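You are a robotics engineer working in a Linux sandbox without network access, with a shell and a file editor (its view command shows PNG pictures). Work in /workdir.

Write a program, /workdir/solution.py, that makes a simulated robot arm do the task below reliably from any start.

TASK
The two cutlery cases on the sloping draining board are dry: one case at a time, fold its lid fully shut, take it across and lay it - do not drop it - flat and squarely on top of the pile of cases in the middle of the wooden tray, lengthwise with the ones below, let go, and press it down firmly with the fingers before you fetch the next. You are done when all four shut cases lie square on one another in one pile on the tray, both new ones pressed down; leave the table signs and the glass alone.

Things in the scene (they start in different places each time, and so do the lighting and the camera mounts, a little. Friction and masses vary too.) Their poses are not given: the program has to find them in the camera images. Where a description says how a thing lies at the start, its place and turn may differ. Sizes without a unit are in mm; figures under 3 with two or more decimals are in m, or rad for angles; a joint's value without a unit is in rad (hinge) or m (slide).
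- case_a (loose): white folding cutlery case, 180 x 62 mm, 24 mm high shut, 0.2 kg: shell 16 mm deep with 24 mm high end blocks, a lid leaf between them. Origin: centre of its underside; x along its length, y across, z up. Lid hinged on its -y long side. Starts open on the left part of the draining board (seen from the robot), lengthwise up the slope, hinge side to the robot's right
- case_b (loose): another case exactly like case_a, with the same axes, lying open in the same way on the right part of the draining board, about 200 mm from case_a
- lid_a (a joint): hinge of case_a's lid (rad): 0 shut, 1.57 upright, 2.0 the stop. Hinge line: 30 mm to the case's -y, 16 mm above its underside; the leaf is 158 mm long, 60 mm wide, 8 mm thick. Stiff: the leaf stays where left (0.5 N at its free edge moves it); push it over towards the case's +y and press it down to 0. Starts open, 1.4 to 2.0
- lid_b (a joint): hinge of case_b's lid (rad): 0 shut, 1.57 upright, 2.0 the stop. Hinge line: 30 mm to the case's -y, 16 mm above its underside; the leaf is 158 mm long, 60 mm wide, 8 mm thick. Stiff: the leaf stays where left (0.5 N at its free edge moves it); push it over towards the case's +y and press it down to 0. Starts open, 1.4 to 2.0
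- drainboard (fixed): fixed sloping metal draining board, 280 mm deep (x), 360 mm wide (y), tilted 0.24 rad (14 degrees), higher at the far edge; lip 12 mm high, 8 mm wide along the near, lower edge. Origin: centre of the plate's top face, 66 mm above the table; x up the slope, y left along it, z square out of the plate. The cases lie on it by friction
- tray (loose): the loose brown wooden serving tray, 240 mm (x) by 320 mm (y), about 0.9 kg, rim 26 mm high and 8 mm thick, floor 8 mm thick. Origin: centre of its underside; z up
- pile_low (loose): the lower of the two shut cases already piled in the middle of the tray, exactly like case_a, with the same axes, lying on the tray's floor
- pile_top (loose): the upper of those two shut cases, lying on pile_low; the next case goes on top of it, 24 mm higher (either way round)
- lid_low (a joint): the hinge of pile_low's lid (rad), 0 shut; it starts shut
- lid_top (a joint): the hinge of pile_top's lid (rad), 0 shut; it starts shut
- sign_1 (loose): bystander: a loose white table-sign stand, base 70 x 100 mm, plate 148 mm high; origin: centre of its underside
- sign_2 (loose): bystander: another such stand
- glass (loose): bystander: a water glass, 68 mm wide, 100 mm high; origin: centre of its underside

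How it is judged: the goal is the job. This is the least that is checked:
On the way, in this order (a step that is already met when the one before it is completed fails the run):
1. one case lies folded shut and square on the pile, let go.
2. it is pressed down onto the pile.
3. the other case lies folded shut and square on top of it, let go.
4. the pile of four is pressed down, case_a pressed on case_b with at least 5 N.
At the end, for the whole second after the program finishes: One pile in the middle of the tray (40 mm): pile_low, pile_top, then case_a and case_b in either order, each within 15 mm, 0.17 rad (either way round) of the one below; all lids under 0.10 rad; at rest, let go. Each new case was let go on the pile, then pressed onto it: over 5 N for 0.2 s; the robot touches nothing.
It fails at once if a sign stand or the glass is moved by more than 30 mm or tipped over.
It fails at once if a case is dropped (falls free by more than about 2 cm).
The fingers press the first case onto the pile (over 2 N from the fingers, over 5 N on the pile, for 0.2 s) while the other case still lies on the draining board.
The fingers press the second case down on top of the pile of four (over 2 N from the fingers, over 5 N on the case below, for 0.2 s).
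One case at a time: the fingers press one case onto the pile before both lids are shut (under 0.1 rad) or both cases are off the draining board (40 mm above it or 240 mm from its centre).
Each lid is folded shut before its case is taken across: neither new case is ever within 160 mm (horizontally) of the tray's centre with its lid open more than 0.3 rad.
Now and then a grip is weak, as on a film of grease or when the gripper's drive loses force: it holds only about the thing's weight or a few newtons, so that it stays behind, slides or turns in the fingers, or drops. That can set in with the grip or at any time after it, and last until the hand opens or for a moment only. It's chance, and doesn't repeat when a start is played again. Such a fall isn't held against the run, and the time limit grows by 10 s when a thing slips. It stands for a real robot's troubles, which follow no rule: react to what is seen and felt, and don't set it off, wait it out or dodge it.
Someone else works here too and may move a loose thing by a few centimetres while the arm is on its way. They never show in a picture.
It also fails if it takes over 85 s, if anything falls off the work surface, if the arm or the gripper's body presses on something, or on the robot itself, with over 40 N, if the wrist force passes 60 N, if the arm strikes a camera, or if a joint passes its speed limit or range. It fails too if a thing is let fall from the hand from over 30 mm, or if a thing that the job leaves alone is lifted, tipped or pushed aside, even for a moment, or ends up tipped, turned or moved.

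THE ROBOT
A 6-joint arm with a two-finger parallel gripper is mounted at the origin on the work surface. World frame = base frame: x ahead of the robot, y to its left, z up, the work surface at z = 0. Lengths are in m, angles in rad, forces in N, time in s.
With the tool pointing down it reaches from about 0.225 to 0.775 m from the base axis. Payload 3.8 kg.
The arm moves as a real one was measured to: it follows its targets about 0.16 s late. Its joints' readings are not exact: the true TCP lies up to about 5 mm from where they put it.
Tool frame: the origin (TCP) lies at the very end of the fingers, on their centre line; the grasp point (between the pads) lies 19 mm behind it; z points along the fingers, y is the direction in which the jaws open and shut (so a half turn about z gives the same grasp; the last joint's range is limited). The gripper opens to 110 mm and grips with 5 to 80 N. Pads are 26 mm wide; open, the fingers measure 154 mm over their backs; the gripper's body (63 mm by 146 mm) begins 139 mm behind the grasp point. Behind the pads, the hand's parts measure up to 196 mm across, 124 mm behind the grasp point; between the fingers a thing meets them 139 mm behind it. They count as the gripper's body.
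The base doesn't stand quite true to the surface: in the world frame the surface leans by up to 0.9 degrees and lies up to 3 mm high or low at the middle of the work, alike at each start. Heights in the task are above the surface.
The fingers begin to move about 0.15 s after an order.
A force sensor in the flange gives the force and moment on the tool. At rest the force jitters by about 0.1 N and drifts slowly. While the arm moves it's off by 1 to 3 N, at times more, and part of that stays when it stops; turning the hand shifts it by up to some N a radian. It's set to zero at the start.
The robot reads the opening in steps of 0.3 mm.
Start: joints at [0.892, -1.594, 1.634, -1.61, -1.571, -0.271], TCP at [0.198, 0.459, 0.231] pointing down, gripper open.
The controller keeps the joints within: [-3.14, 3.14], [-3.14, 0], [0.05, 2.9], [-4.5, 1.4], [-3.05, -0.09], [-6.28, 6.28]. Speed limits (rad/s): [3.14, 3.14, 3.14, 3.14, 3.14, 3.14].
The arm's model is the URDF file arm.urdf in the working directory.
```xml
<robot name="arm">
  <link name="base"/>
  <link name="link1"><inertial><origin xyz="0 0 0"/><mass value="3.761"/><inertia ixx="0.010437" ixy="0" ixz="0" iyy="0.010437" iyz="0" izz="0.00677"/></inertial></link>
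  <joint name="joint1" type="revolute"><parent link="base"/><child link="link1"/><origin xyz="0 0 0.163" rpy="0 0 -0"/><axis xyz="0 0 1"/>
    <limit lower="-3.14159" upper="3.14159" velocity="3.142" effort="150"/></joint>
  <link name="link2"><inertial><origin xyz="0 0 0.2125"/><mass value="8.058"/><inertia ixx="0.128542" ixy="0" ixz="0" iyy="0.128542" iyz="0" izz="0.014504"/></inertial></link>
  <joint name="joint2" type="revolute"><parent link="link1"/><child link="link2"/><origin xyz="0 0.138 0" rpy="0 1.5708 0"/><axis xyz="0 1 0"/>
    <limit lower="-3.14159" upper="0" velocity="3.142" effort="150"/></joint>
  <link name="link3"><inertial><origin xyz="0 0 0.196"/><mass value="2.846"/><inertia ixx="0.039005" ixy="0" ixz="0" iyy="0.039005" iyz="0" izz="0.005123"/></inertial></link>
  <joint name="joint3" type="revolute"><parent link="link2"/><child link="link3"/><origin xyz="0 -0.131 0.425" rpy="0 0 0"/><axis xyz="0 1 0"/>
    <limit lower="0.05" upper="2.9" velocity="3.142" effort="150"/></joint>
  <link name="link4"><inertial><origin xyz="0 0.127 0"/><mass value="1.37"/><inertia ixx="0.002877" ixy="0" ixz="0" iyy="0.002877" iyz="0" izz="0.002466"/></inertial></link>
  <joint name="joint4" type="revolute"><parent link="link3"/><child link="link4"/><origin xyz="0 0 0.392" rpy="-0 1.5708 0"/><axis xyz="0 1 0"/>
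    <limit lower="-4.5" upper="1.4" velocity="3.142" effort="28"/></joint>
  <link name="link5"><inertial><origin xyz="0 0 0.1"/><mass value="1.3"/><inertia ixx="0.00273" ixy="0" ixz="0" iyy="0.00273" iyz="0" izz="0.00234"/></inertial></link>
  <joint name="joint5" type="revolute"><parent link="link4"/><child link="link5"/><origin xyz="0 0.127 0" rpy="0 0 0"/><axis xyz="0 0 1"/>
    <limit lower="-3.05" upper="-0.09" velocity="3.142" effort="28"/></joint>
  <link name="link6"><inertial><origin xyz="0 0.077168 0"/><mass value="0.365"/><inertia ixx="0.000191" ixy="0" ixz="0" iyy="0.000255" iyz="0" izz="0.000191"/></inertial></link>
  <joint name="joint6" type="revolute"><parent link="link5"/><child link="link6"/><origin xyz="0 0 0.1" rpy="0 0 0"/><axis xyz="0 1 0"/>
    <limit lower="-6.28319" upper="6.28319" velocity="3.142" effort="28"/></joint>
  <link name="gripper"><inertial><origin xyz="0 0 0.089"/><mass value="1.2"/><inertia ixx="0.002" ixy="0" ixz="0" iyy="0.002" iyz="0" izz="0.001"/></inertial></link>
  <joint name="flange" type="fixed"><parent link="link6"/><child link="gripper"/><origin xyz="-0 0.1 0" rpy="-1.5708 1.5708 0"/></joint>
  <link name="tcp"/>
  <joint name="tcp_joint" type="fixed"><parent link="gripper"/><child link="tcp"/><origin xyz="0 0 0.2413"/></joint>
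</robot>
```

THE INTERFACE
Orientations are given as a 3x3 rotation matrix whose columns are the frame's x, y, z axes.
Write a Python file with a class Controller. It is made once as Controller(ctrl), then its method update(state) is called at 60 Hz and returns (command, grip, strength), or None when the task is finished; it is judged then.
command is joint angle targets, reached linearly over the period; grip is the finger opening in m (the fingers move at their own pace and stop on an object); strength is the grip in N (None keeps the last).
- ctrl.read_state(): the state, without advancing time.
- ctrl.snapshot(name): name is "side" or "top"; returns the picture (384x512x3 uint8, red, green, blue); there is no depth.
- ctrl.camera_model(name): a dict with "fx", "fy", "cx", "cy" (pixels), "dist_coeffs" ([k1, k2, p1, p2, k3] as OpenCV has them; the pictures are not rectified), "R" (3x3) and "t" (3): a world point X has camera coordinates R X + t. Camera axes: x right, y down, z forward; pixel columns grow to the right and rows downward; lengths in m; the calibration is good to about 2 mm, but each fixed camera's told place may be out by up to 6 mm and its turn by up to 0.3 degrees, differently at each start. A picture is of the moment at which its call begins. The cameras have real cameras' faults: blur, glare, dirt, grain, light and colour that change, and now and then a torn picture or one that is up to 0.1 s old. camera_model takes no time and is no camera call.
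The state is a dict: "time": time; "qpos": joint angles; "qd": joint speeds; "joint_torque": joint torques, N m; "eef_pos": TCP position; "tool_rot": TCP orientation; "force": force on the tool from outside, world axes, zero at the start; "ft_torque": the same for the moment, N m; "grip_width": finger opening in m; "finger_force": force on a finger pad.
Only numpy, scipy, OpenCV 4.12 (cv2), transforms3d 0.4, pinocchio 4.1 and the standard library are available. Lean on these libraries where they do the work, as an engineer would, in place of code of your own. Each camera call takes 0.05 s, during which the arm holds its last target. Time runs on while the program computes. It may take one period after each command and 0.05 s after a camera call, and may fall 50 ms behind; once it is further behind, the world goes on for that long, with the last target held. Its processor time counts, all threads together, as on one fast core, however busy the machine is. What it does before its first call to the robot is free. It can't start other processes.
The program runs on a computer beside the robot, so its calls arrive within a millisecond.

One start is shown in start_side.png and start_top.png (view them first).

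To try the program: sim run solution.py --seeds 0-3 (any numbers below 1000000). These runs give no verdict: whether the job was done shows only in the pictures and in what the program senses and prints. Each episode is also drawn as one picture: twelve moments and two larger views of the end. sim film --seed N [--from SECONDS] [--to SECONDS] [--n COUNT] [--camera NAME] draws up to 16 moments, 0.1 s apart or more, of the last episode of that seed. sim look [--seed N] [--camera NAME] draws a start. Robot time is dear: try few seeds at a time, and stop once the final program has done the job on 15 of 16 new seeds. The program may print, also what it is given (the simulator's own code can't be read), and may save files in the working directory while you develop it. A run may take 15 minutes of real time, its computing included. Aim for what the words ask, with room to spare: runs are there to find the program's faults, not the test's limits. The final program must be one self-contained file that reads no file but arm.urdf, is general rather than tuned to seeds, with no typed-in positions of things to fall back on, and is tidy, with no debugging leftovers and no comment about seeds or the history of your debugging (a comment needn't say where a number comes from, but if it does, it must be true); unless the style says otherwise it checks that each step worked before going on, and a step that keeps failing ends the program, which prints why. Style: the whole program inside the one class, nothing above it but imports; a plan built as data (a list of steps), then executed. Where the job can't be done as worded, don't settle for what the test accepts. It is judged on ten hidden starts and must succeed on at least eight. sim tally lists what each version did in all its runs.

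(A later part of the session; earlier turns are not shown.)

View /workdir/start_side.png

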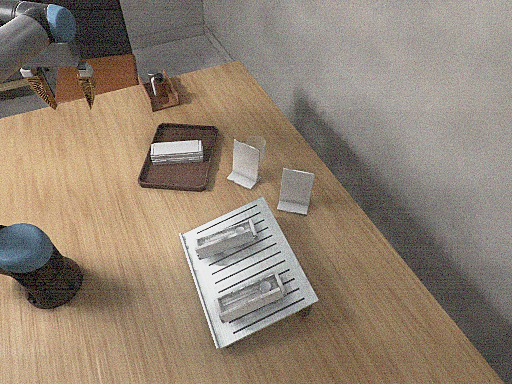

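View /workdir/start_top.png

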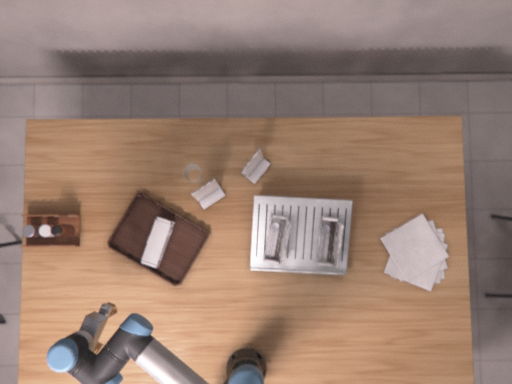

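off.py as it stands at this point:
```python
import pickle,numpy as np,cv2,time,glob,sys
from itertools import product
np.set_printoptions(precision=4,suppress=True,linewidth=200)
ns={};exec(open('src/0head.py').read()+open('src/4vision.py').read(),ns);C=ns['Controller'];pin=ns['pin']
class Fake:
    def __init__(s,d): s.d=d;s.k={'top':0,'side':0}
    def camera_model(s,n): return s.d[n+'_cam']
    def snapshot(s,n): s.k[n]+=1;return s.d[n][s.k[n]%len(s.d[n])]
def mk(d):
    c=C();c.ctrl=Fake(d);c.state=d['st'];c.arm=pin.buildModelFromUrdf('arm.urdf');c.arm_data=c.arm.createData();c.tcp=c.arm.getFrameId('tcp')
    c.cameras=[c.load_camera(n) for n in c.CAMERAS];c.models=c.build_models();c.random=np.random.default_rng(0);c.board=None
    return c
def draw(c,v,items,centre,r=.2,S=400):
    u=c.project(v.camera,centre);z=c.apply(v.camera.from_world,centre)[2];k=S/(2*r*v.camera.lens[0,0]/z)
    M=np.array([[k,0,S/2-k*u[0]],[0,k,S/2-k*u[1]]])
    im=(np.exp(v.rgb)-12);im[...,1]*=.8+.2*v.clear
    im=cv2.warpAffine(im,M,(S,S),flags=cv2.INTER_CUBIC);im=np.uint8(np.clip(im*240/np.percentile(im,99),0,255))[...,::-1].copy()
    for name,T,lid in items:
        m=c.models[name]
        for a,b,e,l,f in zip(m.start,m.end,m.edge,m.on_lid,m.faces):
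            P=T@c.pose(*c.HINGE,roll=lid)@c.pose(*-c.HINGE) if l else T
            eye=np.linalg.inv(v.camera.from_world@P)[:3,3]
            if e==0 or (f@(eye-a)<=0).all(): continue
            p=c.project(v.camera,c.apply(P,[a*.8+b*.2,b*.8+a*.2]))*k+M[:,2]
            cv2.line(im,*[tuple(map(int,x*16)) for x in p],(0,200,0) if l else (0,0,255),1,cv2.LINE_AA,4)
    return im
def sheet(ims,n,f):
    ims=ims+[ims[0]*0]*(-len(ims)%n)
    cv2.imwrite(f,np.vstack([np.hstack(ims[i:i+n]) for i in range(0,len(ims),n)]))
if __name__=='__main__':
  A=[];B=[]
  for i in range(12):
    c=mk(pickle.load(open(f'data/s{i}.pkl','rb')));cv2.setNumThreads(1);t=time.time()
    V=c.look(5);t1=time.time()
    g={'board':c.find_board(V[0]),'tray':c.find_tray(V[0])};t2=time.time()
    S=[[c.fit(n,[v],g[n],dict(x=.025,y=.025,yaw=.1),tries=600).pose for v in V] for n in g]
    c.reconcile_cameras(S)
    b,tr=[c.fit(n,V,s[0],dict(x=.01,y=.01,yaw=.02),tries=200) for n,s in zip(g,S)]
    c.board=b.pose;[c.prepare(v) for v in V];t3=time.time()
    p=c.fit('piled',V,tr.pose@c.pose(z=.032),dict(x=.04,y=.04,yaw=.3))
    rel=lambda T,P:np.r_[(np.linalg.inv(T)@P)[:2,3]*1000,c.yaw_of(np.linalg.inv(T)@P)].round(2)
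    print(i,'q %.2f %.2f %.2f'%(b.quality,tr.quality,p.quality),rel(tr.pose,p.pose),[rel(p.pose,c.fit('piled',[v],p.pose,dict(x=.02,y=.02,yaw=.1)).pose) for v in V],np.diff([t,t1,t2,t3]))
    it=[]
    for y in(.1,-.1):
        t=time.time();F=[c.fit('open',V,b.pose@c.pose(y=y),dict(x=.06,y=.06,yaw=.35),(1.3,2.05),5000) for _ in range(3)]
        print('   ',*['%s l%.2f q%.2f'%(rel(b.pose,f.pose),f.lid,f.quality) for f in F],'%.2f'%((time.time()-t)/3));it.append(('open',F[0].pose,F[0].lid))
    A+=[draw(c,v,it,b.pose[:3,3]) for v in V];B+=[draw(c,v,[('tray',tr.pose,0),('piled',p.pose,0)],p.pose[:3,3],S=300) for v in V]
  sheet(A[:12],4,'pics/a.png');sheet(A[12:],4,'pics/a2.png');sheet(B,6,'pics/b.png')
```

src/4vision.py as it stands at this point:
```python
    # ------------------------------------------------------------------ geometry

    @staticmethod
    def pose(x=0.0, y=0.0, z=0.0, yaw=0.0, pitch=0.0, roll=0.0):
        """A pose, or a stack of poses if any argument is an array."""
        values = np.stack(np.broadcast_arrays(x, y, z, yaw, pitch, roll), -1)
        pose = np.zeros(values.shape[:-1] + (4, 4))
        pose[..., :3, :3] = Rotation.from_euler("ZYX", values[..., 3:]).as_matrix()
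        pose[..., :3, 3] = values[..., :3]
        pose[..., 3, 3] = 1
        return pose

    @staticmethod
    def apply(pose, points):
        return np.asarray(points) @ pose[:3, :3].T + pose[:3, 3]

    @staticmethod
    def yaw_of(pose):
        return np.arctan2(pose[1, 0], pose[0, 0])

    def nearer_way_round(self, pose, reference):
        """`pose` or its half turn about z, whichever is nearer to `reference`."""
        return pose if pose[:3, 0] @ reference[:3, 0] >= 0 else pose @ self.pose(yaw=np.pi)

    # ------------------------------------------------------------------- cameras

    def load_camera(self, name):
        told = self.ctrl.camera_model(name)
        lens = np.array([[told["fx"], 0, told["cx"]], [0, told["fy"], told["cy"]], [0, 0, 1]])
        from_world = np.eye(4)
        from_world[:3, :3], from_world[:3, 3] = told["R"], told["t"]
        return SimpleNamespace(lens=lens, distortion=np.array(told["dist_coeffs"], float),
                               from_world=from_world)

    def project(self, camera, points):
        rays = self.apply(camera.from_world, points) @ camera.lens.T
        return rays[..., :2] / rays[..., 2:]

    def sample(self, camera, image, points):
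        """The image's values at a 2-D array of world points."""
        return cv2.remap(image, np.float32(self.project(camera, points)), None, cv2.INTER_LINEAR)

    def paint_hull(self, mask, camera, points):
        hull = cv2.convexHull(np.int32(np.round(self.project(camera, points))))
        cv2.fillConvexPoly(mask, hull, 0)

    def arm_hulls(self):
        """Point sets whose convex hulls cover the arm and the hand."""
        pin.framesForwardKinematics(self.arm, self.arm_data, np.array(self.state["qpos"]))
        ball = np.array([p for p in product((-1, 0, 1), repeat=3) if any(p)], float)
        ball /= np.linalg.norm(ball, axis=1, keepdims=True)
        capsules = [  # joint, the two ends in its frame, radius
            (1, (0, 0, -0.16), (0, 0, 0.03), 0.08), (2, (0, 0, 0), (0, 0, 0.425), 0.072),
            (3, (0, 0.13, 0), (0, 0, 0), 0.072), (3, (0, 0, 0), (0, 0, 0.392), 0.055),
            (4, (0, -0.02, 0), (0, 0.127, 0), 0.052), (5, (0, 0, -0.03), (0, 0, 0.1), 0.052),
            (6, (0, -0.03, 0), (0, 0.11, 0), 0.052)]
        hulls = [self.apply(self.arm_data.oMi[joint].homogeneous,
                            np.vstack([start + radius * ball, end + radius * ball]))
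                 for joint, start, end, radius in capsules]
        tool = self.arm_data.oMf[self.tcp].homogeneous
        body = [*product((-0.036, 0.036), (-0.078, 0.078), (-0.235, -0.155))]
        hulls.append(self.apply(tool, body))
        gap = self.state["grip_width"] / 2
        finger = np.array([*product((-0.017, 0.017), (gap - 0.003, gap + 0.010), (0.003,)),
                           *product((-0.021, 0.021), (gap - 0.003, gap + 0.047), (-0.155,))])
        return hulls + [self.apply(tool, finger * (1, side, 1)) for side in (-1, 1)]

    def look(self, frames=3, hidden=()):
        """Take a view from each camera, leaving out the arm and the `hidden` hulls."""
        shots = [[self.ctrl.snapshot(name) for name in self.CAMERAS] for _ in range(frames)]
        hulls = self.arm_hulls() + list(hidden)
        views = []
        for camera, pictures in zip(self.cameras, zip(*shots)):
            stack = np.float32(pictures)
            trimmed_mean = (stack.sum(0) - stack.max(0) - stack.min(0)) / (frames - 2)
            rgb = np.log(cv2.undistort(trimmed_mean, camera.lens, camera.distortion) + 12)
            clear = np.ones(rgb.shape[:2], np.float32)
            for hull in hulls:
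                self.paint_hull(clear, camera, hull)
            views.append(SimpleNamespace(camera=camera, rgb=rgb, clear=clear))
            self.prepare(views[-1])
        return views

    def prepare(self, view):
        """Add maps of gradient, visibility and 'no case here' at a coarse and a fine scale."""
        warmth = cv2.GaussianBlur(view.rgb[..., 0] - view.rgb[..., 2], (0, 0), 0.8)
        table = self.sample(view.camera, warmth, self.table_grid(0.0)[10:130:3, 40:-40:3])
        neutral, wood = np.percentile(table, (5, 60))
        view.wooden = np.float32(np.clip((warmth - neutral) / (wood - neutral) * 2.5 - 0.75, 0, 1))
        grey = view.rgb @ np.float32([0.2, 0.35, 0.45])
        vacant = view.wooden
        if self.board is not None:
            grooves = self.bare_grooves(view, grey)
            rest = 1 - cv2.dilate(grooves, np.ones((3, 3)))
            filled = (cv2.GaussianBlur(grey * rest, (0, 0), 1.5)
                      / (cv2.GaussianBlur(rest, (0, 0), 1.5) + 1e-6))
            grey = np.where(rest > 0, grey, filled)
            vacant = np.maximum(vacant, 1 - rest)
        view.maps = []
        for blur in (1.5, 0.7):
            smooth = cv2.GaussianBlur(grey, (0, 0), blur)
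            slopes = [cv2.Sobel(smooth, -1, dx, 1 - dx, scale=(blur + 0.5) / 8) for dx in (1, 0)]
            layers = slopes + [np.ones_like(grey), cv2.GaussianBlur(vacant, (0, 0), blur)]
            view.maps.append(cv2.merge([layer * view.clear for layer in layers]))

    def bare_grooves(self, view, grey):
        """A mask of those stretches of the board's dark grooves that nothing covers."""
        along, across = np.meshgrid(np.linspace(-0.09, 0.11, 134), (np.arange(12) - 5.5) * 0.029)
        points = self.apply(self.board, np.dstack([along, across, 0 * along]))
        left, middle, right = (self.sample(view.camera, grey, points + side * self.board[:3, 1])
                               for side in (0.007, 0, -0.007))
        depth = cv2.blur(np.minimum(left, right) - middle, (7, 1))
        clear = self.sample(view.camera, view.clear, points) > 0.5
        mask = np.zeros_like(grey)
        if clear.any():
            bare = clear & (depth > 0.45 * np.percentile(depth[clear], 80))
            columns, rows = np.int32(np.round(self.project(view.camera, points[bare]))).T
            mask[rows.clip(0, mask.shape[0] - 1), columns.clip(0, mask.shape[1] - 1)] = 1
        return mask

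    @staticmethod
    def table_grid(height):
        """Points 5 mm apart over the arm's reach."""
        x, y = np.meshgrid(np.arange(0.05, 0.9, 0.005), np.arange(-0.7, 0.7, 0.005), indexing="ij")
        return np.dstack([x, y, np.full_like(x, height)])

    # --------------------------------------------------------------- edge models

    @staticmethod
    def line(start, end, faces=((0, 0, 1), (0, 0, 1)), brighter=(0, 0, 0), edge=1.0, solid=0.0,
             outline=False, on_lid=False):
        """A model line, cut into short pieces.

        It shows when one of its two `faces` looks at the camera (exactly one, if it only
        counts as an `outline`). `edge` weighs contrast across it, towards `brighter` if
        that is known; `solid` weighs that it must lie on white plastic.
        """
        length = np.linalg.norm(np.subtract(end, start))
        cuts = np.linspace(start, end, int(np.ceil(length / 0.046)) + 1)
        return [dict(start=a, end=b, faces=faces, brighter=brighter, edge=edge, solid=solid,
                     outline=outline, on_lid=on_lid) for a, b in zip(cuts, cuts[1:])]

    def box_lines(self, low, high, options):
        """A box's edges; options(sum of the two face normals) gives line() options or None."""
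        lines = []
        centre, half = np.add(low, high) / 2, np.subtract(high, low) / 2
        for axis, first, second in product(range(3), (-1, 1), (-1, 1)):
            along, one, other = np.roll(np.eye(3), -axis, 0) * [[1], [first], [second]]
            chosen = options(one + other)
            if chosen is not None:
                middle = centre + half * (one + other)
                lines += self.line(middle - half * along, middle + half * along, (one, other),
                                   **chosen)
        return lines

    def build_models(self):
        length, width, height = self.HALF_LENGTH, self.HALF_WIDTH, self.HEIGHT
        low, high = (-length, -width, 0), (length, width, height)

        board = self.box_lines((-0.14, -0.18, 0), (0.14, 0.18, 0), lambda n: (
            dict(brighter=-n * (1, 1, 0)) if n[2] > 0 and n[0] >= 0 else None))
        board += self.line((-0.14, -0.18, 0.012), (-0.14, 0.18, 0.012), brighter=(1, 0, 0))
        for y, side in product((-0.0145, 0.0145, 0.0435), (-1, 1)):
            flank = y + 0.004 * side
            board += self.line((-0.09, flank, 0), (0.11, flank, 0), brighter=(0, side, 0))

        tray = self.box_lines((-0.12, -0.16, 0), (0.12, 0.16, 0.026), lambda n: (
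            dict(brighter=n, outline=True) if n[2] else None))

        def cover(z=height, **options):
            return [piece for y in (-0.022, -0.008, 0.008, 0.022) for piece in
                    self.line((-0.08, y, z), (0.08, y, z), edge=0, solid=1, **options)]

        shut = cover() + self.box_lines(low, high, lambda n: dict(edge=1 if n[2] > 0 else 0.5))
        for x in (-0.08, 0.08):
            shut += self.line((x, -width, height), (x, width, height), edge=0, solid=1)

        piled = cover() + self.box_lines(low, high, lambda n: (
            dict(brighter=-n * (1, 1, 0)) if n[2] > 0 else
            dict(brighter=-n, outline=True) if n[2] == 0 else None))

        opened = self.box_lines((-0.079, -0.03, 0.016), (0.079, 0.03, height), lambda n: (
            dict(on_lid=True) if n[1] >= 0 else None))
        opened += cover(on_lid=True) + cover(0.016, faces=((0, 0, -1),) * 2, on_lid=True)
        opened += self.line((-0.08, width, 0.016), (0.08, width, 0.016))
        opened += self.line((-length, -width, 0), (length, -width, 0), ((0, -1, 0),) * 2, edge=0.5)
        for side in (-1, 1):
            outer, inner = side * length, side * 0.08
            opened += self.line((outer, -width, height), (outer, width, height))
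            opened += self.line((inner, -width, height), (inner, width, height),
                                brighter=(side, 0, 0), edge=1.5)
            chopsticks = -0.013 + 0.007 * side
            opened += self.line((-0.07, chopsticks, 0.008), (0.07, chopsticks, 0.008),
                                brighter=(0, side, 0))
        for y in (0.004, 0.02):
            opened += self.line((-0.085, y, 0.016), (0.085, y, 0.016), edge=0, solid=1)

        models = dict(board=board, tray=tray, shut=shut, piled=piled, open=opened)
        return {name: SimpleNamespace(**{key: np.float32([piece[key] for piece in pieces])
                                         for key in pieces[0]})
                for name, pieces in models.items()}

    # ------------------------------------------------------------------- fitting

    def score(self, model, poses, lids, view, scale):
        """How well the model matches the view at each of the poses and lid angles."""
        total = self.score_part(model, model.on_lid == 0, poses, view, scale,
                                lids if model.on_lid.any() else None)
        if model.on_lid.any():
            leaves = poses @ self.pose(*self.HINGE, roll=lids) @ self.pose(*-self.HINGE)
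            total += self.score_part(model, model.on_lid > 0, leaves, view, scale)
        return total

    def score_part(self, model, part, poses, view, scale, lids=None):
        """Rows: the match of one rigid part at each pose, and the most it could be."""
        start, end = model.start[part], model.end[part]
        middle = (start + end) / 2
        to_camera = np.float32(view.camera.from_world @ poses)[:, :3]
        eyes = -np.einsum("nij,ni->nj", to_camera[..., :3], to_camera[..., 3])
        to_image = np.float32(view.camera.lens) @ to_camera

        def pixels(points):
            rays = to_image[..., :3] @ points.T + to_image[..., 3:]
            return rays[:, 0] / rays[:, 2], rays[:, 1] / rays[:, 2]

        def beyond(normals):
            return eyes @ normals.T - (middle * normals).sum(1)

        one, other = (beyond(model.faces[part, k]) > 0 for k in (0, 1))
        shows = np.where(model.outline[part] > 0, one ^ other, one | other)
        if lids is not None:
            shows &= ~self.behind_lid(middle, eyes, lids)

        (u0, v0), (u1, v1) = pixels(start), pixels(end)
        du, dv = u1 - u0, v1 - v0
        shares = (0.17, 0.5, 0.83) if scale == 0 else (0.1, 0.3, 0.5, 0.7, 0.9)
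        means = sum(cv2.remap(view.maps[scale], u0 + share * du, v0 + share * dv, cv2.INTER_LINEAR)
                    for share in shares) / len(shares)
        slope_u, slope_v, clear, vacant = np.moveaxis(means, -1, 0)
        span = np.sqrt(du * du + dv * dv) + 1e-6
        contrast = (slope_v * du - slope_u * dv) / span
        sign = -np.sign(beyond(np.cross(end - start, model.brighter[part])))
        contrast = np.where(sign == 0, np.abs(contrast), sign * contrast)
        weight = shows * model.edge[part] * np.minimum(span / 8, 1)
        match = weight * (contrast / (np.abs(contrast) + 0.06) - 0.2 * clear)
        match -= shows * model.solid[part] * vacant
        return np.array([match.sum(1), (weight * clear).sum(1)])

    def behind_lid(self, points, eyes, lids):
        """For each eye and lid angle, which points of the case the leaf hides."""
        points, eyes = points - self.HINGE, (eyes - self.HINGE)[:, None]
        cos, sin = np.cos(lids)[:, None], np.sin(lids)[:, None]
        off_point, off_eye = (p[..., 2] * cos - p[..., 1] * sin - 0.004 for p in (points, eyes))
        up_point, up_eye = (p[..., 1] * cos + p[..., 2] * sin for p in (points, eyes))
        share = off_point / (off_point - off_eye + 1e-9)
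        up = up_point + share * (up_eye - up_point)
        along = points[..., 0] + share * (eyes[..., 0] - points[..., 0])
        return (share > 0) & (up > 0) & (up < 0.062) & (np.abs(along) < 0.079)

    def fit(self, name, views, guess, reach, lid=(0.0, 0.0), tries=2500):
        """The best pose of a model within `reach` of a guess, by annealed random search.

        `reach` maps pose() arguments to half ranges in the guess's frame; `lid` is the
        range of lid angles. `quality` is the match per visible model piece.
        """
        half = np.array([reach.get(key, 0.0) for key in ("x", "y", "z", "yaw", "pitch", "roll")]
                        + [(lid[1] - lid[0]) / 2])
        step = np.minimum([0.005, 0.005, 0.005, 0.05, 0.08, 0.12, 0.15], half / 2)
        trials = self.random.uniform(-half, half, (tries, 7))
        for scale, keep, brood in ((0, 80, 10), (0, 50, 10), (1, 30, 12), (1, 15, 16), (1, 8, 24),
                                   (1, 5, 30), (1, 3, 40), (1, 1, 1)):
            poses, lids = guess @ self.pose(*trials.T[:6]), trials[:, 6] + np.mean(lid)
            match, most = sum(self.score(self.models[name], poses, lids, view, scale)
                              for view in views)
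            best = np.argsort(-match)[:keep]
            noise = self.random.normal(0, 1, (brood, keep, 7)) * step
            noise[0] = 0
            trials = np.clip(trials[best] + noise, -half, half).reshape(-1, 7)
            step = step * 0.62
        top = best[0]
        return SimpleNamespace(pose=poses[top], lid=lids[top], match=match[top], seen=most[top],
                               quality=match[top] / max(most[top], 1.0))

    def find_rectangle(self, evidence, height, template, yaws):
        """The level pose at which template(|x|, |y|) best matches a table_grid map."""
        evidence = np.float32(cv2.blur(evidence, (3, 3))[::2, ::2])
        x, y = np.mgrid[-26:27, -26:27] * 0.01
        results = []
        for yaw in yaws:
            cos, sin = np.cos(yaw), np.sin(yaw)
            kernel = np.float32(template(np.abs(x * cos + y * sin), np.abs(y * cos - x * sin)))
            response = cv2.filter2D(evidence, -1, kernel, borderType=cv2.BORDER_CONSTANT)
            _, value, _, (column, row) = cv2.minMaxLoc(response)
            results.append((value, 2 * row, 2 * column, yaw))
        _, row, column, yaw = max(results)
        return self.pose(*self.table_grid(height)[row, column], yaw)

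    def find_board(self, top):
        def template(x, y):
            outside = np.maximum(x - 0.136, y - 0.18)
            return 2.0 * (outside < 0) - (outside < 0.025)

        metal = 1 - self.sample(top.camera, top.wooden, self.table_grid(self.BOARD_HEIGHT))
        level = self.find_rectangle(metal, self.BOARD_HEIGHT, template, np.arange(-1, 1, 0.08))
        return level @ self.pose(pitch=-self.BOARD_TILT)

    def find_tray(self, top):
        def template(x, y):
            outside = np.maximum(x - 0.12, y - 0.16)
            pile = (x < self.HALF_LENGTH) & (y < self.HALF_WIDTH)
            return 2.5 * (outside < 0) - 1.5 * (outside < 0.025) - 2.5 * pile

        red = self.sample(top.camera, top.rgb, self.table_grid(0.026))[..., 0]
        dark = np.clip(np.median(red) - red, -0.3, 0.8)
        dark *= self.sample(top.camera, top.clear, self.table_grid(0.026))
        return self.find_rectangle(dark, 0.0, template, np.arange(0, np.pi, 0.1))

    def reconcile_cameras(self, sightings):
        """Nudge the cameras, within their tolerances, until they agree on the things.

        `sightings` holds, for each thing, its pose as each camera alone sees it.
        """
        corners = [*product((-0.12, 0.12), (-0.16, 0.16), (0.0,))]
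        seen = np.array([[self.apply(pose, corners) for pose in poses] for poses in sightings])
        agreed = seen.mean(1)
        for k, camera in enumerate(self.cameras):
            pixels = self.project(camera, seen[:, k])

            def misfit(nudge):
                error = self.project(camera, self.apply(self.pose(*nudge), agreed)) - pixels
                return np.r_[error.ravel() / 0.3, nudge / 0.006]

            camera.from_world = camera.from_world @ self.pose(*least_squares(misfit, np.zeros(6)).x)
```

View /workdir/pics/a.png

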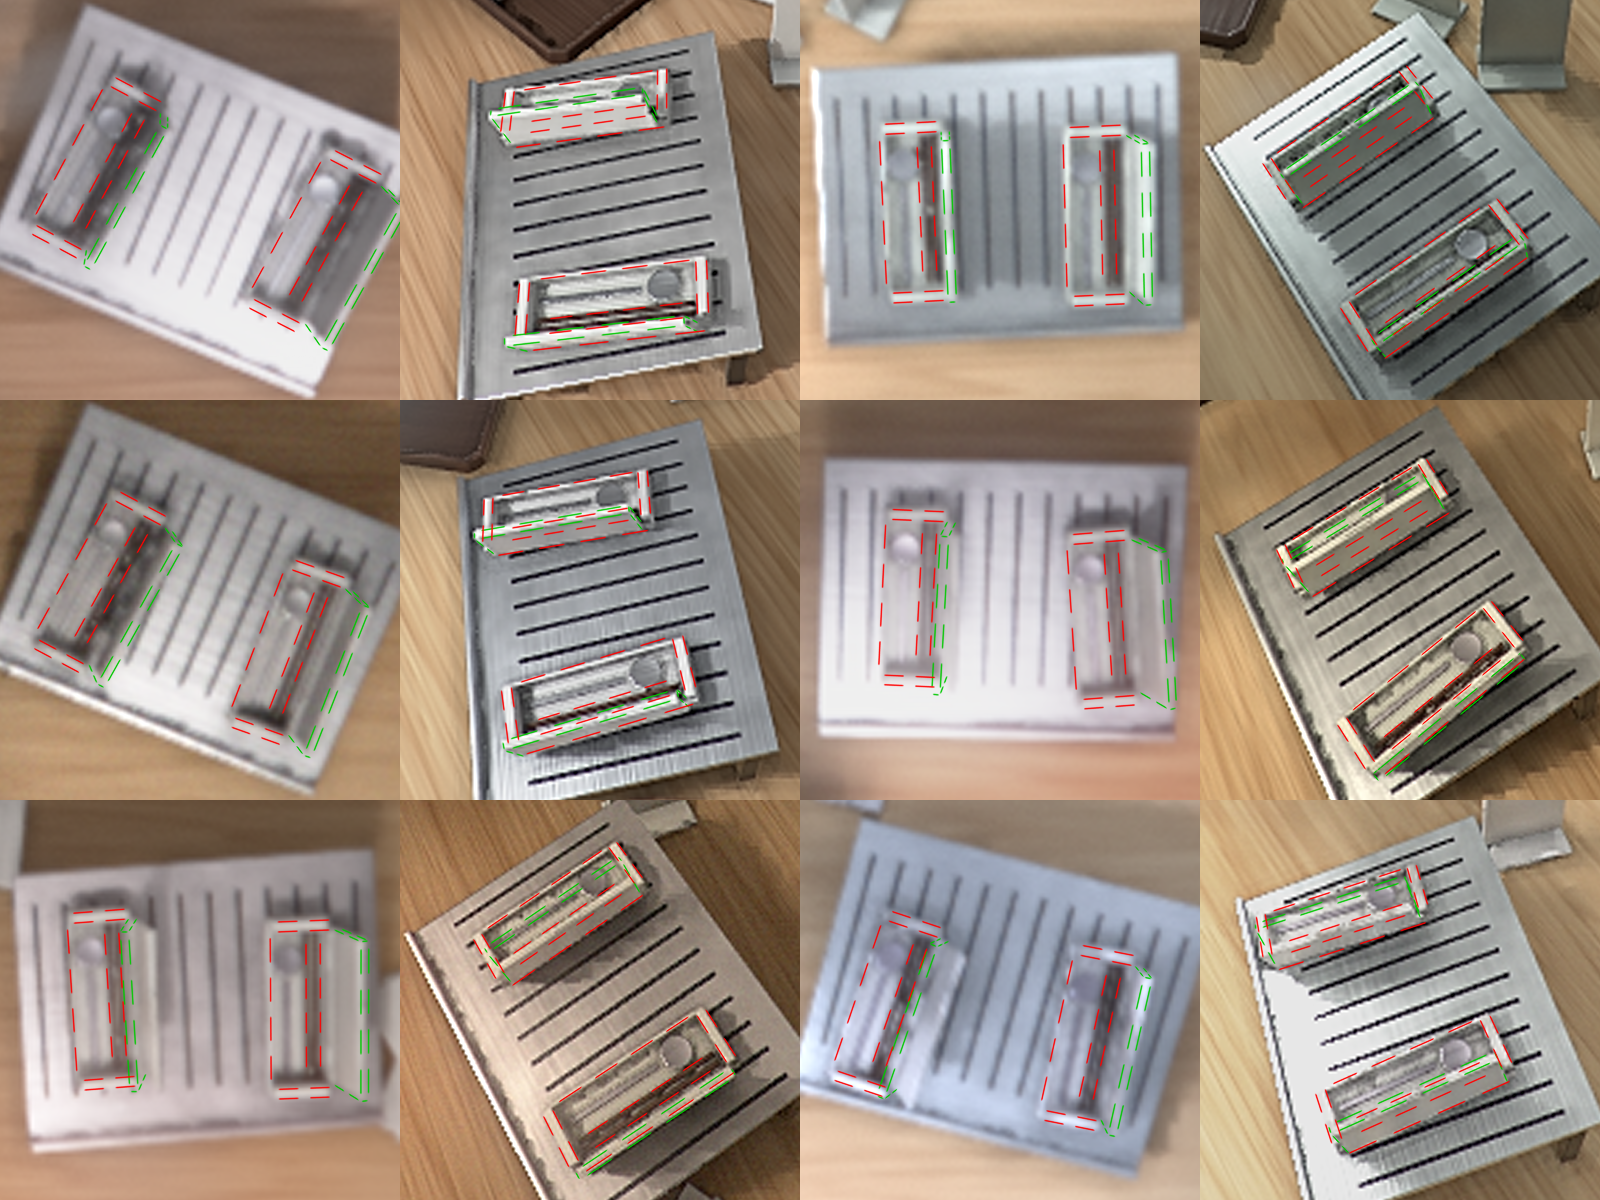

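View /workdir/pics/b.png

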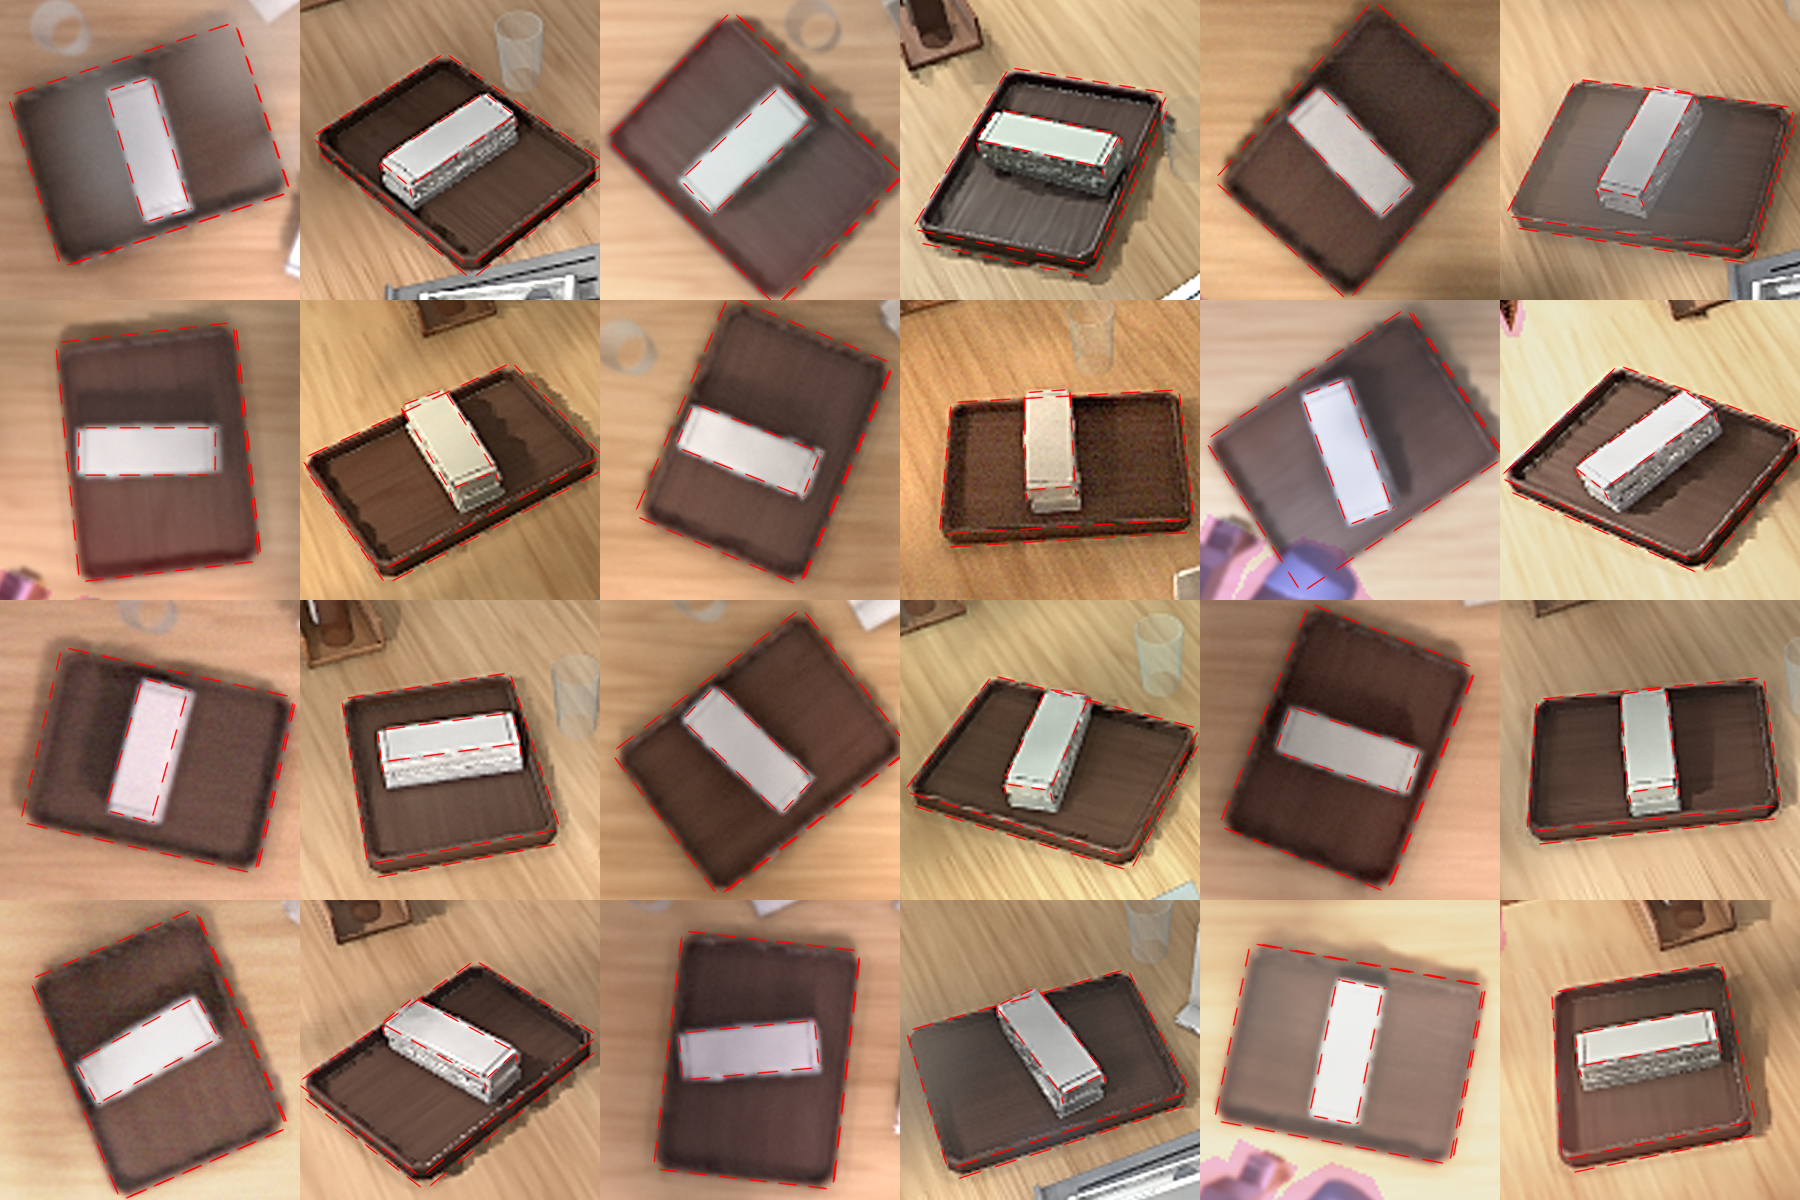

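```bash
cd /workdir; python3 - <<'E'
s=open('src/4vision.py').read()
s=s.replace('''        for blur in (1.5, 0.7):
            smooth = cv2.GaussianBlur(grey, (0, 0), blur)
            slopes = [cv2.Sobel(smooth, -1, dx, 1 - dx, scale=(blur + 0.5) / 8) for dx in (1, 0)]
''','''        grey = np.exp(grey)
        level = cv2.GaussianBlur(grey, (0, 0), 4)
        for blur in (1.5, 0.7):
            smooth = cv2.GaussianBlur(grey, (0, 0), blur)
            slopes = [cv2.Sobel(smooth, -1, dx, 1 - dx, scale=(blur + 0.5) / 8) / level
                      for dx in (1, 0)]
''')
s=s.replace('''        piled = cover() + self.box_lines(low, high, lambda n: (
            dict(brighter=-n * (1, 1, 0)) if n[2] > 0 else
            dict(brighter=-n, outline=True) if n[2] == 0 else None))
''','''        def stack(count):
            """The top one of `count` piled cases, bright against wood."""
            bottom = (-length, -width, (1 - count) * height)
            rim = self.box_lines(low, high, lambda n: (
                dict(brighter=-n * (1, 1, 0), edge=0.5) if n[2] > 0 else
                dict(brighter=-n, outline=True) if n[2] == 0 else None))
            outline = self.box_lines(bottom, high, lambda n: (
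                dict(brighter=-n, outline=True, edge=0.6) if n[2] else None))
            return cover() + rim + outline
''').replace('''shut=shut, piled=piled, open=opened)
''','''shut=shut, open=opened)
        models.update({f"stack {count}": stack(count) for count in (1, 2, 3, 4)})
''')
s=s.replace('def arm_hulls(self):','def arm_hulls(self, joints):').replace('self.arm_data, np.array(self.state["qpos"]))','self.arm_data, np.array(joints))').replace('self.arm_hulls() +','self.arm_hulls(self.state["qpos"]) +')
open('src/4vision.py','w').write(s)
E
cat >> src/0head.py <<'E'
    CARRY_HEIGHT = 0.185  # clears the signs and an open lid
    JAW_OPENING = 0.100
    GRIP_FORCE = 40.0
    TIP_CLEARANCE = 0.004  # fingertips above the underside of a gripped case
    PRESS_FORCE = 11.0
    TRIES = 4

    def __init__(self, ctrl):
        cv2.setNumThreads(1)
        self.ctrl = ctrl
        self.arm = pin.buildModelFromUrdf("arm.urdf")
        self.arm_data = self.arm.createData()
        self.tcp = self.arm.getFrameId("tcp")
        self.models = self.build_models()
        self.random = np.random.default_rng(0)
        self.cameras = [self.load_camera(name) for name in self.CAMERAS]

        self.state = ctrl.read_state()
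        self.joints = np.array(self.state["qpos"])
        self.target = self.hand()
        self.opening = self.state["grip_width"]
        self.board = self.tray = self.pile = None
        self.held = None  # pose of the gripped case in the hand's frame
        self.running = self.execute(self.build_plan())

    def update(self, state):
        self.state = state
        try:
            next(self.running)
        except StopIteration:
            return None
        return self.joints, self.opening, self.GRIP_FORCE

E
cat > src/3motion.py <<'E'
    # -------------------------------------------------------------------- motion

    def hand(self):
        """The measured hand pose: the tool frame turned over, so that z points up."""
        tool = np.eye(4)
        tool[:3, :3], tool[:3, 3] = self.state["tool_rot"], self.state["eef_pos"]
        return tool * (1, -1, -1, 1)

    def solve_joints(self, hand):
        """Joint angles for a hand pose, or None if it is out of reach."""
        goal, joints = pin.SE3(hand * (1, -1, -1, 1)), self.joints
        for _ in range(40):
            pin.framesForwardKinematics(self.arm, self.arm_data, joints)
            error = pin.log6(self.arm_data.oMf[self.tcp].actInv(goal)).vector
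            if np.abs(error).max() < 1e-5:
                margin = np.minimum(joints - self.arm.lowerPositionLimit,
                                    self.arm.upperPositionLimit - joints)
                return joints if margin.min() > 0.05 else None
            jacobian = pin.computeFrameJacobian(self.arm, self.arm_data, joints, self.tcp)
            step = np.linalg.solve(jacobian.T @ jacobian + 1e-6 * np.eye(6), jacobian.T @ error)
            joints = joints + step / max(1.0, np.abs(step).max() / 0.3)
        return None

    def handy(self, pose):
        """`pose` or its half turn: the shorter turn, unless that winds up the wrist."""
        pose = self.nearer_way_round(pose, self.target)
        wrist = self.joints[5] - self.yaw_of(np.linalg.inv(self.target) @ pose)
        winds_up = abs(wrist) > max(4.0, abs(self.joints[5]) + 0.4)
        return pose @ self.pose(yaw=np.pi) if winds_up else pose

    def command(self, hand):
        """Spend a period on a new hand target, or more if a joint would be too fast."""
        goal = self.solve_joints(hand)
        if goal is None:
            raise self.StepFailed("the place is out of reach")
        self.target = hand
        periods = int(np.abs(goal - self.joints).max() / (2.3 * self.PERIOD)) + 1
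        for self.joints in np.linspace(self.joints, goal, periods + 1)[1:]:
            yield

    def wait(self, seconds):
        for _ in range(round(seconds / self.PERIOD)):
            yield

    def move(self, *waypoints, speed=0.35, settle=0.25):
        """Move the hand smoothly through the waypoints at about this mean speed."""
        poses = np.array([self.target, *waypoints])
        angles = np.unwrap(Rotation.from_matrix(poses[:, :3, :3]).as_euler("ZYX"), axis=0)
        path = np.hstack([poses[:, :3, 3], angles])
        legs = np.diff(path, axis=0)
        times = np.maximum(np.linalg.norm(legs[:, :3], axis=1) / speed,
                           np.linalg.norm(legs[:, 3:], axis=1) / 1.1) + 1e-3
        curve = PchipInterpolator(np.r_[0, np.cumsum(times)] / times.sum(), path)
        periods = round((times.sum() + 0.25) / self.PERIOD)
        for share in np.linspace(0, 1, periods + 1)[1:]:
            yield from self.command(self.pose(*curve(share * share * (3 - 2 * share))))
        yield from self.wait(settle)

    def travel(self, goal, settle=0.25):
        """Move to `goal`; if it is far, go round the base above everything on the table."""
        start, end = self.target.copy(), goal.copy()
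        if np.linalg.norm((end - start)[:2, 3]) < 0.12:
            yield from self.move(goal, settle=settle)
            return
        for pose in (start, end):
            pose[2, 3] = max(pose[2, 3], self.CARRY_HEIGHT)
        yield from self.move(start, end, goal, settle=settle)

    def set_jaws(self, opening):
        """Order an opening and wait until the fingers have reached it or stopped."""
        self.opening = opening
        widths = []
        while abs(self.state["grip_width"] - opening) > 0.003 and len(widths) < 150:
            widths.append(self.state["grip_width"])
            if len(widths) > 24 and np.ptp(widths[-10:]) < 0.0005:
                break
            yield

    def mean_force(self, periods=6):
        readings = []
        for _ in range(periods):
            yield
            readings.append(self.state["force"])
        return np.mean(readings, axis=0)

    def touch(self, up, depth, force, speed=0.014):
        """Creep against `up` until that much force resists.

        Returns the force reading from before contact, or None if nothing was met.
        """
        free = yield from self.mean_force()
        for _ in range(round(depth / speed / self.PERIOD)):
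            yield from self.command(self.pose(*-up * speed * self.PERIOD) @ self.target)
            if (self.state["force"] - free) @ up > force:
                lag = (self.hand() - self.target)[:3, 3] @ up
                yield from self.command(self.pose(*up * lag) @ self.target)
                return free
        return None

    def push(self, up, free, force, seconds):
        """Build up a force against `up`; returns whether it stood for `seconds`."""
        stood = 0.0
        for _ in range(round(3.5 / self.PERIOD)):
            felt = (self.state["force"] - free) @ up
            stood = stood + self.PERIOD if felt > 0.7 * force else 0.0
            if stood >= seconds:
                return True
            rate = np.clip(0.0003 * (felt - force), -0.004, 0.004)
            yield from self.command(self.pose(*up * rate * self.PERIOD) @ self.target)
        return False

    def vantage(self, hand, case, widest=0.14):
        """A hand pose near `hand` from which the arm hides little of `case`."""
        top_face = [*product(np.linspace(-0.1, 0.1, 7), (-0.04, 0, 0.04), (self.HEIGHT,))]
        choices = [(-np.inf, hand)]
        for radius, bearing in [(0, 0), *product((widest / 2, widest), np.arange(8) * np.pi / 4)]:
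            pose = self.pose(radius * np.cos(bearing), radius * np.sin(bearing)) @ hand
            joints = self.solve_joints(pose)
            if joints is None or not 0.3 < np.hypot(*pose[:2, 3]) < 0.74:
                continue
            shown = 0.0
            for camera in self.cameras:
                clear = np.ones((384, 512), np.uint8)
                for hull in self.arm_hulls(joints):
                    self.paint_hull(clear, camera, hull)
                if self.held is not None:
                    carried = pose @ self.held
                    shown += self.sample(camera, clear, self.apply(carried, [top_face])).mean()
                    self.paint_hull(clear, camera, self.case_hull(carried, 0.015))
                shown += self.sample(camera, clear, self.apply(case, [top_face])).mean()
            choices.append((shown - 2 * radius, pose))
        return max(choices, key=lambda choice: choice[0])[1]

    def case_hull(self, pose, margin, count=1):
        """Corners of a box round a case and the `count - 1` cases under it."""
        x, y = self.HALF_LENGTH + margin, self.HALF_WIDTH + margin
        heights = ((1 - count) * self.HEIGHT, self.HEIGHT)
        return self.apply(pose, [*product((-x, x), (-y, y), heights)])

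E
cat > src/1plan.py <<'E'
    def build_plan(self):
        cases=[SimpleNamespace(name='b',side=-1,level=3),SimpleNamespace(name='a',side=1,level=4)]
        return [(self.survey,cases)]+[(s,c) for c in cases for s in (self.shut,self.pick,self.lay,self.press)]
    def execute(self,plan):
        for s,c in plan:
            print(s.__name__,self.state['time']); yield from s(c)
    def survey(self,cases):
        V=self.look(5)
        g={'board':self.find_board(V[0]),'tray':self.find_tray(V[0])}
        S=[[self.fit(n,[v],g[n],dict(x=.025,y=.025,yaw=.1),tries=600).pose for v in V] for n in g]
        self.reconcile_cameras(S)
        self.board,self.tray=[self.fit(n,V,s[0],dict(x=.01,y=.01,yaw=.02),tries=200).pose for n,s in zip(g,S)]
        [self.prepare(v) for v in V]
        self.pile=self.fit('stack 2',V,self.tray@self.pose(z=.032),dict(x=.04,y=.04,yaw=.4)).pose
        for c in cases: c.pose=self.fit('open',V,self.board@self.pose(y=.1*c.side),dict(x=.06,y=.06,yaw=.35),(1.3,2.05),5000).pose
        yield
    def shut(self,c):
        self.opening=0.
        h=self.handy(c.pose@self.pose(y=-.05,z=.12))
        yield from self.travel(self.vantage(h,c.pose))
        c.pose=self.fit('open',self.look(),c.pose,dict(x=.06,y=.06,yaw=.35),(1.3,2.05),5000).pose
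        at=lambda y,z:self.nearer_way_round(c.pose@self.pose(0,y,z),self.target)
        yield from self.move(at(-.09,.105),at(-.095,.058),speed=.2,settle=0)
        yield from self.move(*[at(y/1e3,z/1e3) for y,z in((-62,59),(-42,63),(-25,62),(-8,54),(4,43),(10,34))],speed=.09)
        up=c.pose[:3,2]
        free=yield from self.touch(up,.025,3)
        print((yield from self.push(up,free,7,.15)),(np.linalg.inv(c.pose)@self.hand())[:3,3])
        c.dz=(np.linalg.inv(c.pose)@self.hand())[2,3]-.024
        yield from self.move(at(.01,.05),self.vantage(at(0,.08),c.pose),speed=.2,settle=0)
    def pick(self,c):
        self.opening=self.JAW_OPENING
        yield from self.wait(.25)
        V=self.look()
        self.fit('open',V,c.pose,dict(x=.03,y=.03,yaw=.2),(.4,2.05))
        c.pose=self.fit('shut',V,c.pose,dict(x=.05,y=.05,yaw=.35)).pose
        g=self.nearer_way_round(c.pose@self.pose(z=c.dz+self.TIP_CLEARANCE),self.target)
        yield from self.set_jaws(self.JAW_OPENING)
        yield from self.move(g@self.pose(z=.055),g,speed=.15)
        yield from self.set_jaws(0)
        print('w',self.state['grip_width'],self.state['finger_force'])
        self.held=self.pose(z=-self.TIP_CLEARANCE)
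        yield from self.move(g@self.pose(z=.02),speed=.1,settle=0)
    def lay(self,c):
        h=self.handy(self.pile.copy());h[2,3]=self.CARRY_HEIGHT
        yield from self.travel(self.vantage(h,self.pile),settle=.35)
        V=self.look()
        f=self.fit('stack 1',V,self.hand()@self.held,dict(x=.03,y=.02,z=.02,yaw=.04,pitch=.3))
        print('held',(np.linalg.inv(self.hand())@f.pose)[:3,3])
        self.held[:2,3]=(np.linalg.inv(self.hand())@f.pose)[:2,3]
        self.pile=self.fit(f'stack {c.level-1}',V,self.pile,dict(x=.05,y=.05,yaw=.3)).pose
        c.pose=self.nearer_way_round(self.pile@self.pose(z=.024),self.target)
        g=c.pose@np.linalg.inv(self.held);h=g.copy();h[2,3]=.17
        yield from self.move(h,g@self.pose(z=.012),speed=.25)
        yield from self.touch(g[:3,2],.03,2)
        print('laid',(self.hand()-g)[:3,3])
        yield from self.wait(.2)
        yield from self.set_jaws(.09)
        self.held=None
    def press(self,c):
        yield from self.move(c.pose@self.pose(z=.05),self.vantage(c.pose@self.pose(z=.08),c.pose),speed=.25,settle=0)
        self.opening=0.
        yield from self.wait(.25)
        f=self.fit(f'stack {c.level}',self.look(),c.pose,dict(x=.05,y=.05,yaw=.3))
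        c.pose=self.pile=f.pose
        yield from self.move(c.pose@self.pose(z=.06),c.pose@self.pose(z=.036),speed=.25)
        up=c.pose[:3,2]
        free=yield from self.touch(up,.025,3)
        print((yield from self.push(up,free,11,.5)),(np.linalg.inv(c.pose)@self.hand())[:3,3])
        yield from self.move(c.pose@self.pose(z=.06),settle=0)

E
cat > src/dev.txt <<'E'

import pickle
np.set_printoptions(precision=4,suppress=True,linewidth=200)
Base=Controller
class Tap:
    def __init__(s,c): s.c=c;s.shots=[]
    def __getattr__(s,k): return getattr(s.c,k)
    def snapshot(s,n):
        im=s.c.snapshot(n);s.shots.append((n,im));return im
class Controller(Base):
    def __init__(s,ctrl):
        s.L=dict(log=[],looks=[],fits=[]);Base.__init__(s,Tap(ctrl))
        s.L['cams']={n+'_cam':ctrl.camera_model(n) for n in s.CAMERAS}
        s.key=abs(hash(tuple(np.round(np.array(s.L['cams']['top_cam']['t']),6))))%100000
        print('key',s.key)
    def look(s,*a,**k):
        s.ctrl.shots=[];V=Base.look(s,*a,**k)
        s.L['looks'].append(dict(st=s.state,**{n:[i for m,i in s.ctrl.shots if m==n] for n in s.CAMERAS}));return V
    def fit(s,name,views,guess,*a,**k):
        f=Base.fit(s,name,views,guess,*a,**k);r=np.linalg.inv(guess)@f.pose
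        if len(views)==2:
            if s.state['time']>.1: print('   %.1f fit %s d'%(s.state['time'],name),(r[:3,3]*1e3).round(1),Rotation.from_matrix(r[:3,:3]).as_euler('ZYX').round(2),'lid %.2f m %.1f seen %.0f q %.2f'%(f.lid,f.match,f.seen,f.quality))
            s.L['fits'].append(dict(name=name,look=len(s.L['looks'])-1,guess=guess,a=a,k=k,f=vars(f),board=s.board,cams=[c.from_world for c in s.cameras]))
        return f
    def update(s,st):
        try: r=Base.update(s,st)
        except Exception:
            import traceback;print(traceback.format_exc());r=None
        s.L['log'].append(np.r_[st['time'],st['eef_pos'],s.target[:3,3],st['force'],st['ft_torque'],st['grip_width'],st['finger_force'],s.opening])
        if r is None or (st['time']>84 and not hasattr(s,'sv')):
            s.sv=1;pickle.dump(s.L,open('/workdir/data/r_%d.pkl'%s.key,'wb'))
        return r
E
cat > go.sh <<'E'
cd /workdir; cat src/[0-9]*.py > solution.py; cat solution.py src/dev.txt $2 > dev.py
sim run dev.py --seeds $1 > out.txt; python3 - <<'P'
import re,os
t=open('out.txt').read()
for b in re.split(r'(?m)^(?=seed )',t):
    m=re.match(r'seed (\d+)',b);k=re.search(r'key (\d+)',b)
    if m and k and os.path.exists(f'data/r_{k[1]}.pkl'): os.rename(f'data/r_{k[1]}.pkl',f'data/run{m[1]}.pkl')
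P
cat out.txt
E
cat > show.py <<'E'
from off import *
def views(L,f):
    c=mk({**L['looks'][f['look']],**L['cams']});c.board=f['board']
    for cam,w in zip(c.cameras,f['cams']): cam.from_world=w
    return c,c.look(len(c.ctrl.d['top']))
if __name__=='__main__':
    L=pickle.load(open(f'data/run{sys.argv[1]}.pkl','rb'));A=[]
    t0,t1=(map(float,sys.argv[2:4]) if len(sys.argv)>2 else (.1,999))
    for f in L['fits']:
        t=L['looks'][f['look']]['st']['time']
        if not t0<=t<=t1: continue
        c,V=views(L,f)
        for v in V:
            im=draw(c,v,[(f['name'],f['f']['pose'],f['f']['lid'])],f['f']['pose'][:3,3],.16,260)
            cv2.putText(im,'%.1f %s'%(t,f['name']),(3,14),0,.5,(255,0,0),1);A.append(im)
    sheet(A,6,'pics/a.png')
E
bash go.sh 0; python3 show.py 0; python3 -c "import matplotlib"
```

```text
seed 0: ran (47.63 s, 0.97 s of it while the program computed)
  peaks (forces smoothed over 0.04 s; joint_speed as a share of its limit): {'wrist_N': 11.27, 'joint_speed': 0.64}
  printed:
    key 98201
    survey 0.0
    shut 0.9667
       4.3 fit open d [0.5 3.6 0. ] [-0.02  0.    0.  ] lid 1.96 m 24.3 seen 66 q 0.37
    True [0.0002 0.01   0.0232]
    pick 9.7333
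       10.0 fit open d [17.8  6.9  0. ] [0.02 0.   0.  ] lid 0.94 m 9.4 seen 51 q 0.19
       10.0 fit shut d [-1.6 -0.6 -0. ] [0.03 0.   0.  ] lid 0.00 m 10.8 seen 31 q 0.35
    w 0.059701 40.00038891514123
    lay 13.1417
       17.0 fit stack 1 d [ -4.4   5.2 -12.9] [-0.02  0.12 -0.  ] lid 0.00 m 3.8 seen 15 q 0.24
    held [-0.0044  0.0052 -0.0169]
       17.0 fit stack 2 d [0.  0.4 0. ] [-0.  0.  0.] lid 0.00 m 16.8 seen 27 q 0.61
    laid [-0.0001 -0.      0.0016]
    press 20.3083
       21.6 fit stack 3 d [ 4.5 -0.9  0. ] [-0.  0.  0.] lid 0.00 m 14.7 seen 27 q 0.54
    True [-0.0003  0.0001  0.0246]
    shut 25.575
       27.2 fit open d [ 0.2 -0.8  0. ] [-0.01  0.   -0.  ] lid 1.61 m 25.9 seen 56 q 0.46
    True [0.0002 0.0101 0.0255]
    pick 32.4417
       32.7 fit open d [ 1.6 15.4 -0. ] [ 0.05  0.   -0.  ] lid 0.68 m 11.3 seen 49 q 0.23
       32.7 fit shut d [-1.5  0.9  0. ] [ 0.03  0.   -0.  ] lid 0.00 m 11.8 seen 31 q 0.38
    w 0.059701 40.02240372647066
    lay 35.8583
       37.9 fit stack 1 d [-10.3   5.8 -14.6] [-0.01  0.12 -0.  ] lid 0.00 m 3.3 seen 16 q 0.21
    held [-0.0103  0.0058 -0.0186]
       37.9 fit stack 3 d [-0.1  0.2  0. ] [-0.  0.  0.] lid 0.00 m 14.8 seen 27 q 0.54
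    laid [-0.0001 -0.      0.0011]
    press 41.05
       42.3 fit stack 4 d [10.5 -2.3  0. ] [-0.02  0.    0.  ] lid 0.00 m 14.7 seen 27 q 0.55
    True [-0.0003  0.      0.0247]
seed 0 drawn, picture: /workdir/pics/film_13_0.png
1 run
Traceback (most recent call last):
  File "/workdir/show.py", line 12, in <module>
    c,V=views(L,f)
        ~~~~~^^^^^
  File "/workdir/show.py", line 3, in views
    c=mk({**L['looks'][f['look']],**L['cams']});c.board=f['board']
  File "/workdir/off.py", line 10, in mk
    c=C();c.ctrl=Fake(d);c.state=d['st'];c.arm=pin.buildModelFromUrdf('arm.urdf');c.arm_data=c.arm.createData();c.tcp=c.arm.getFrameId('tcp')
TypeError: Controller.__init__() missing 1 required positional argument: 'ctrl'
Traceback (most recent call last):
  File "<string>", line 1, in <module>
    import matplotlib
ModuleNotFoundError: No module named 'matplotlib'
```

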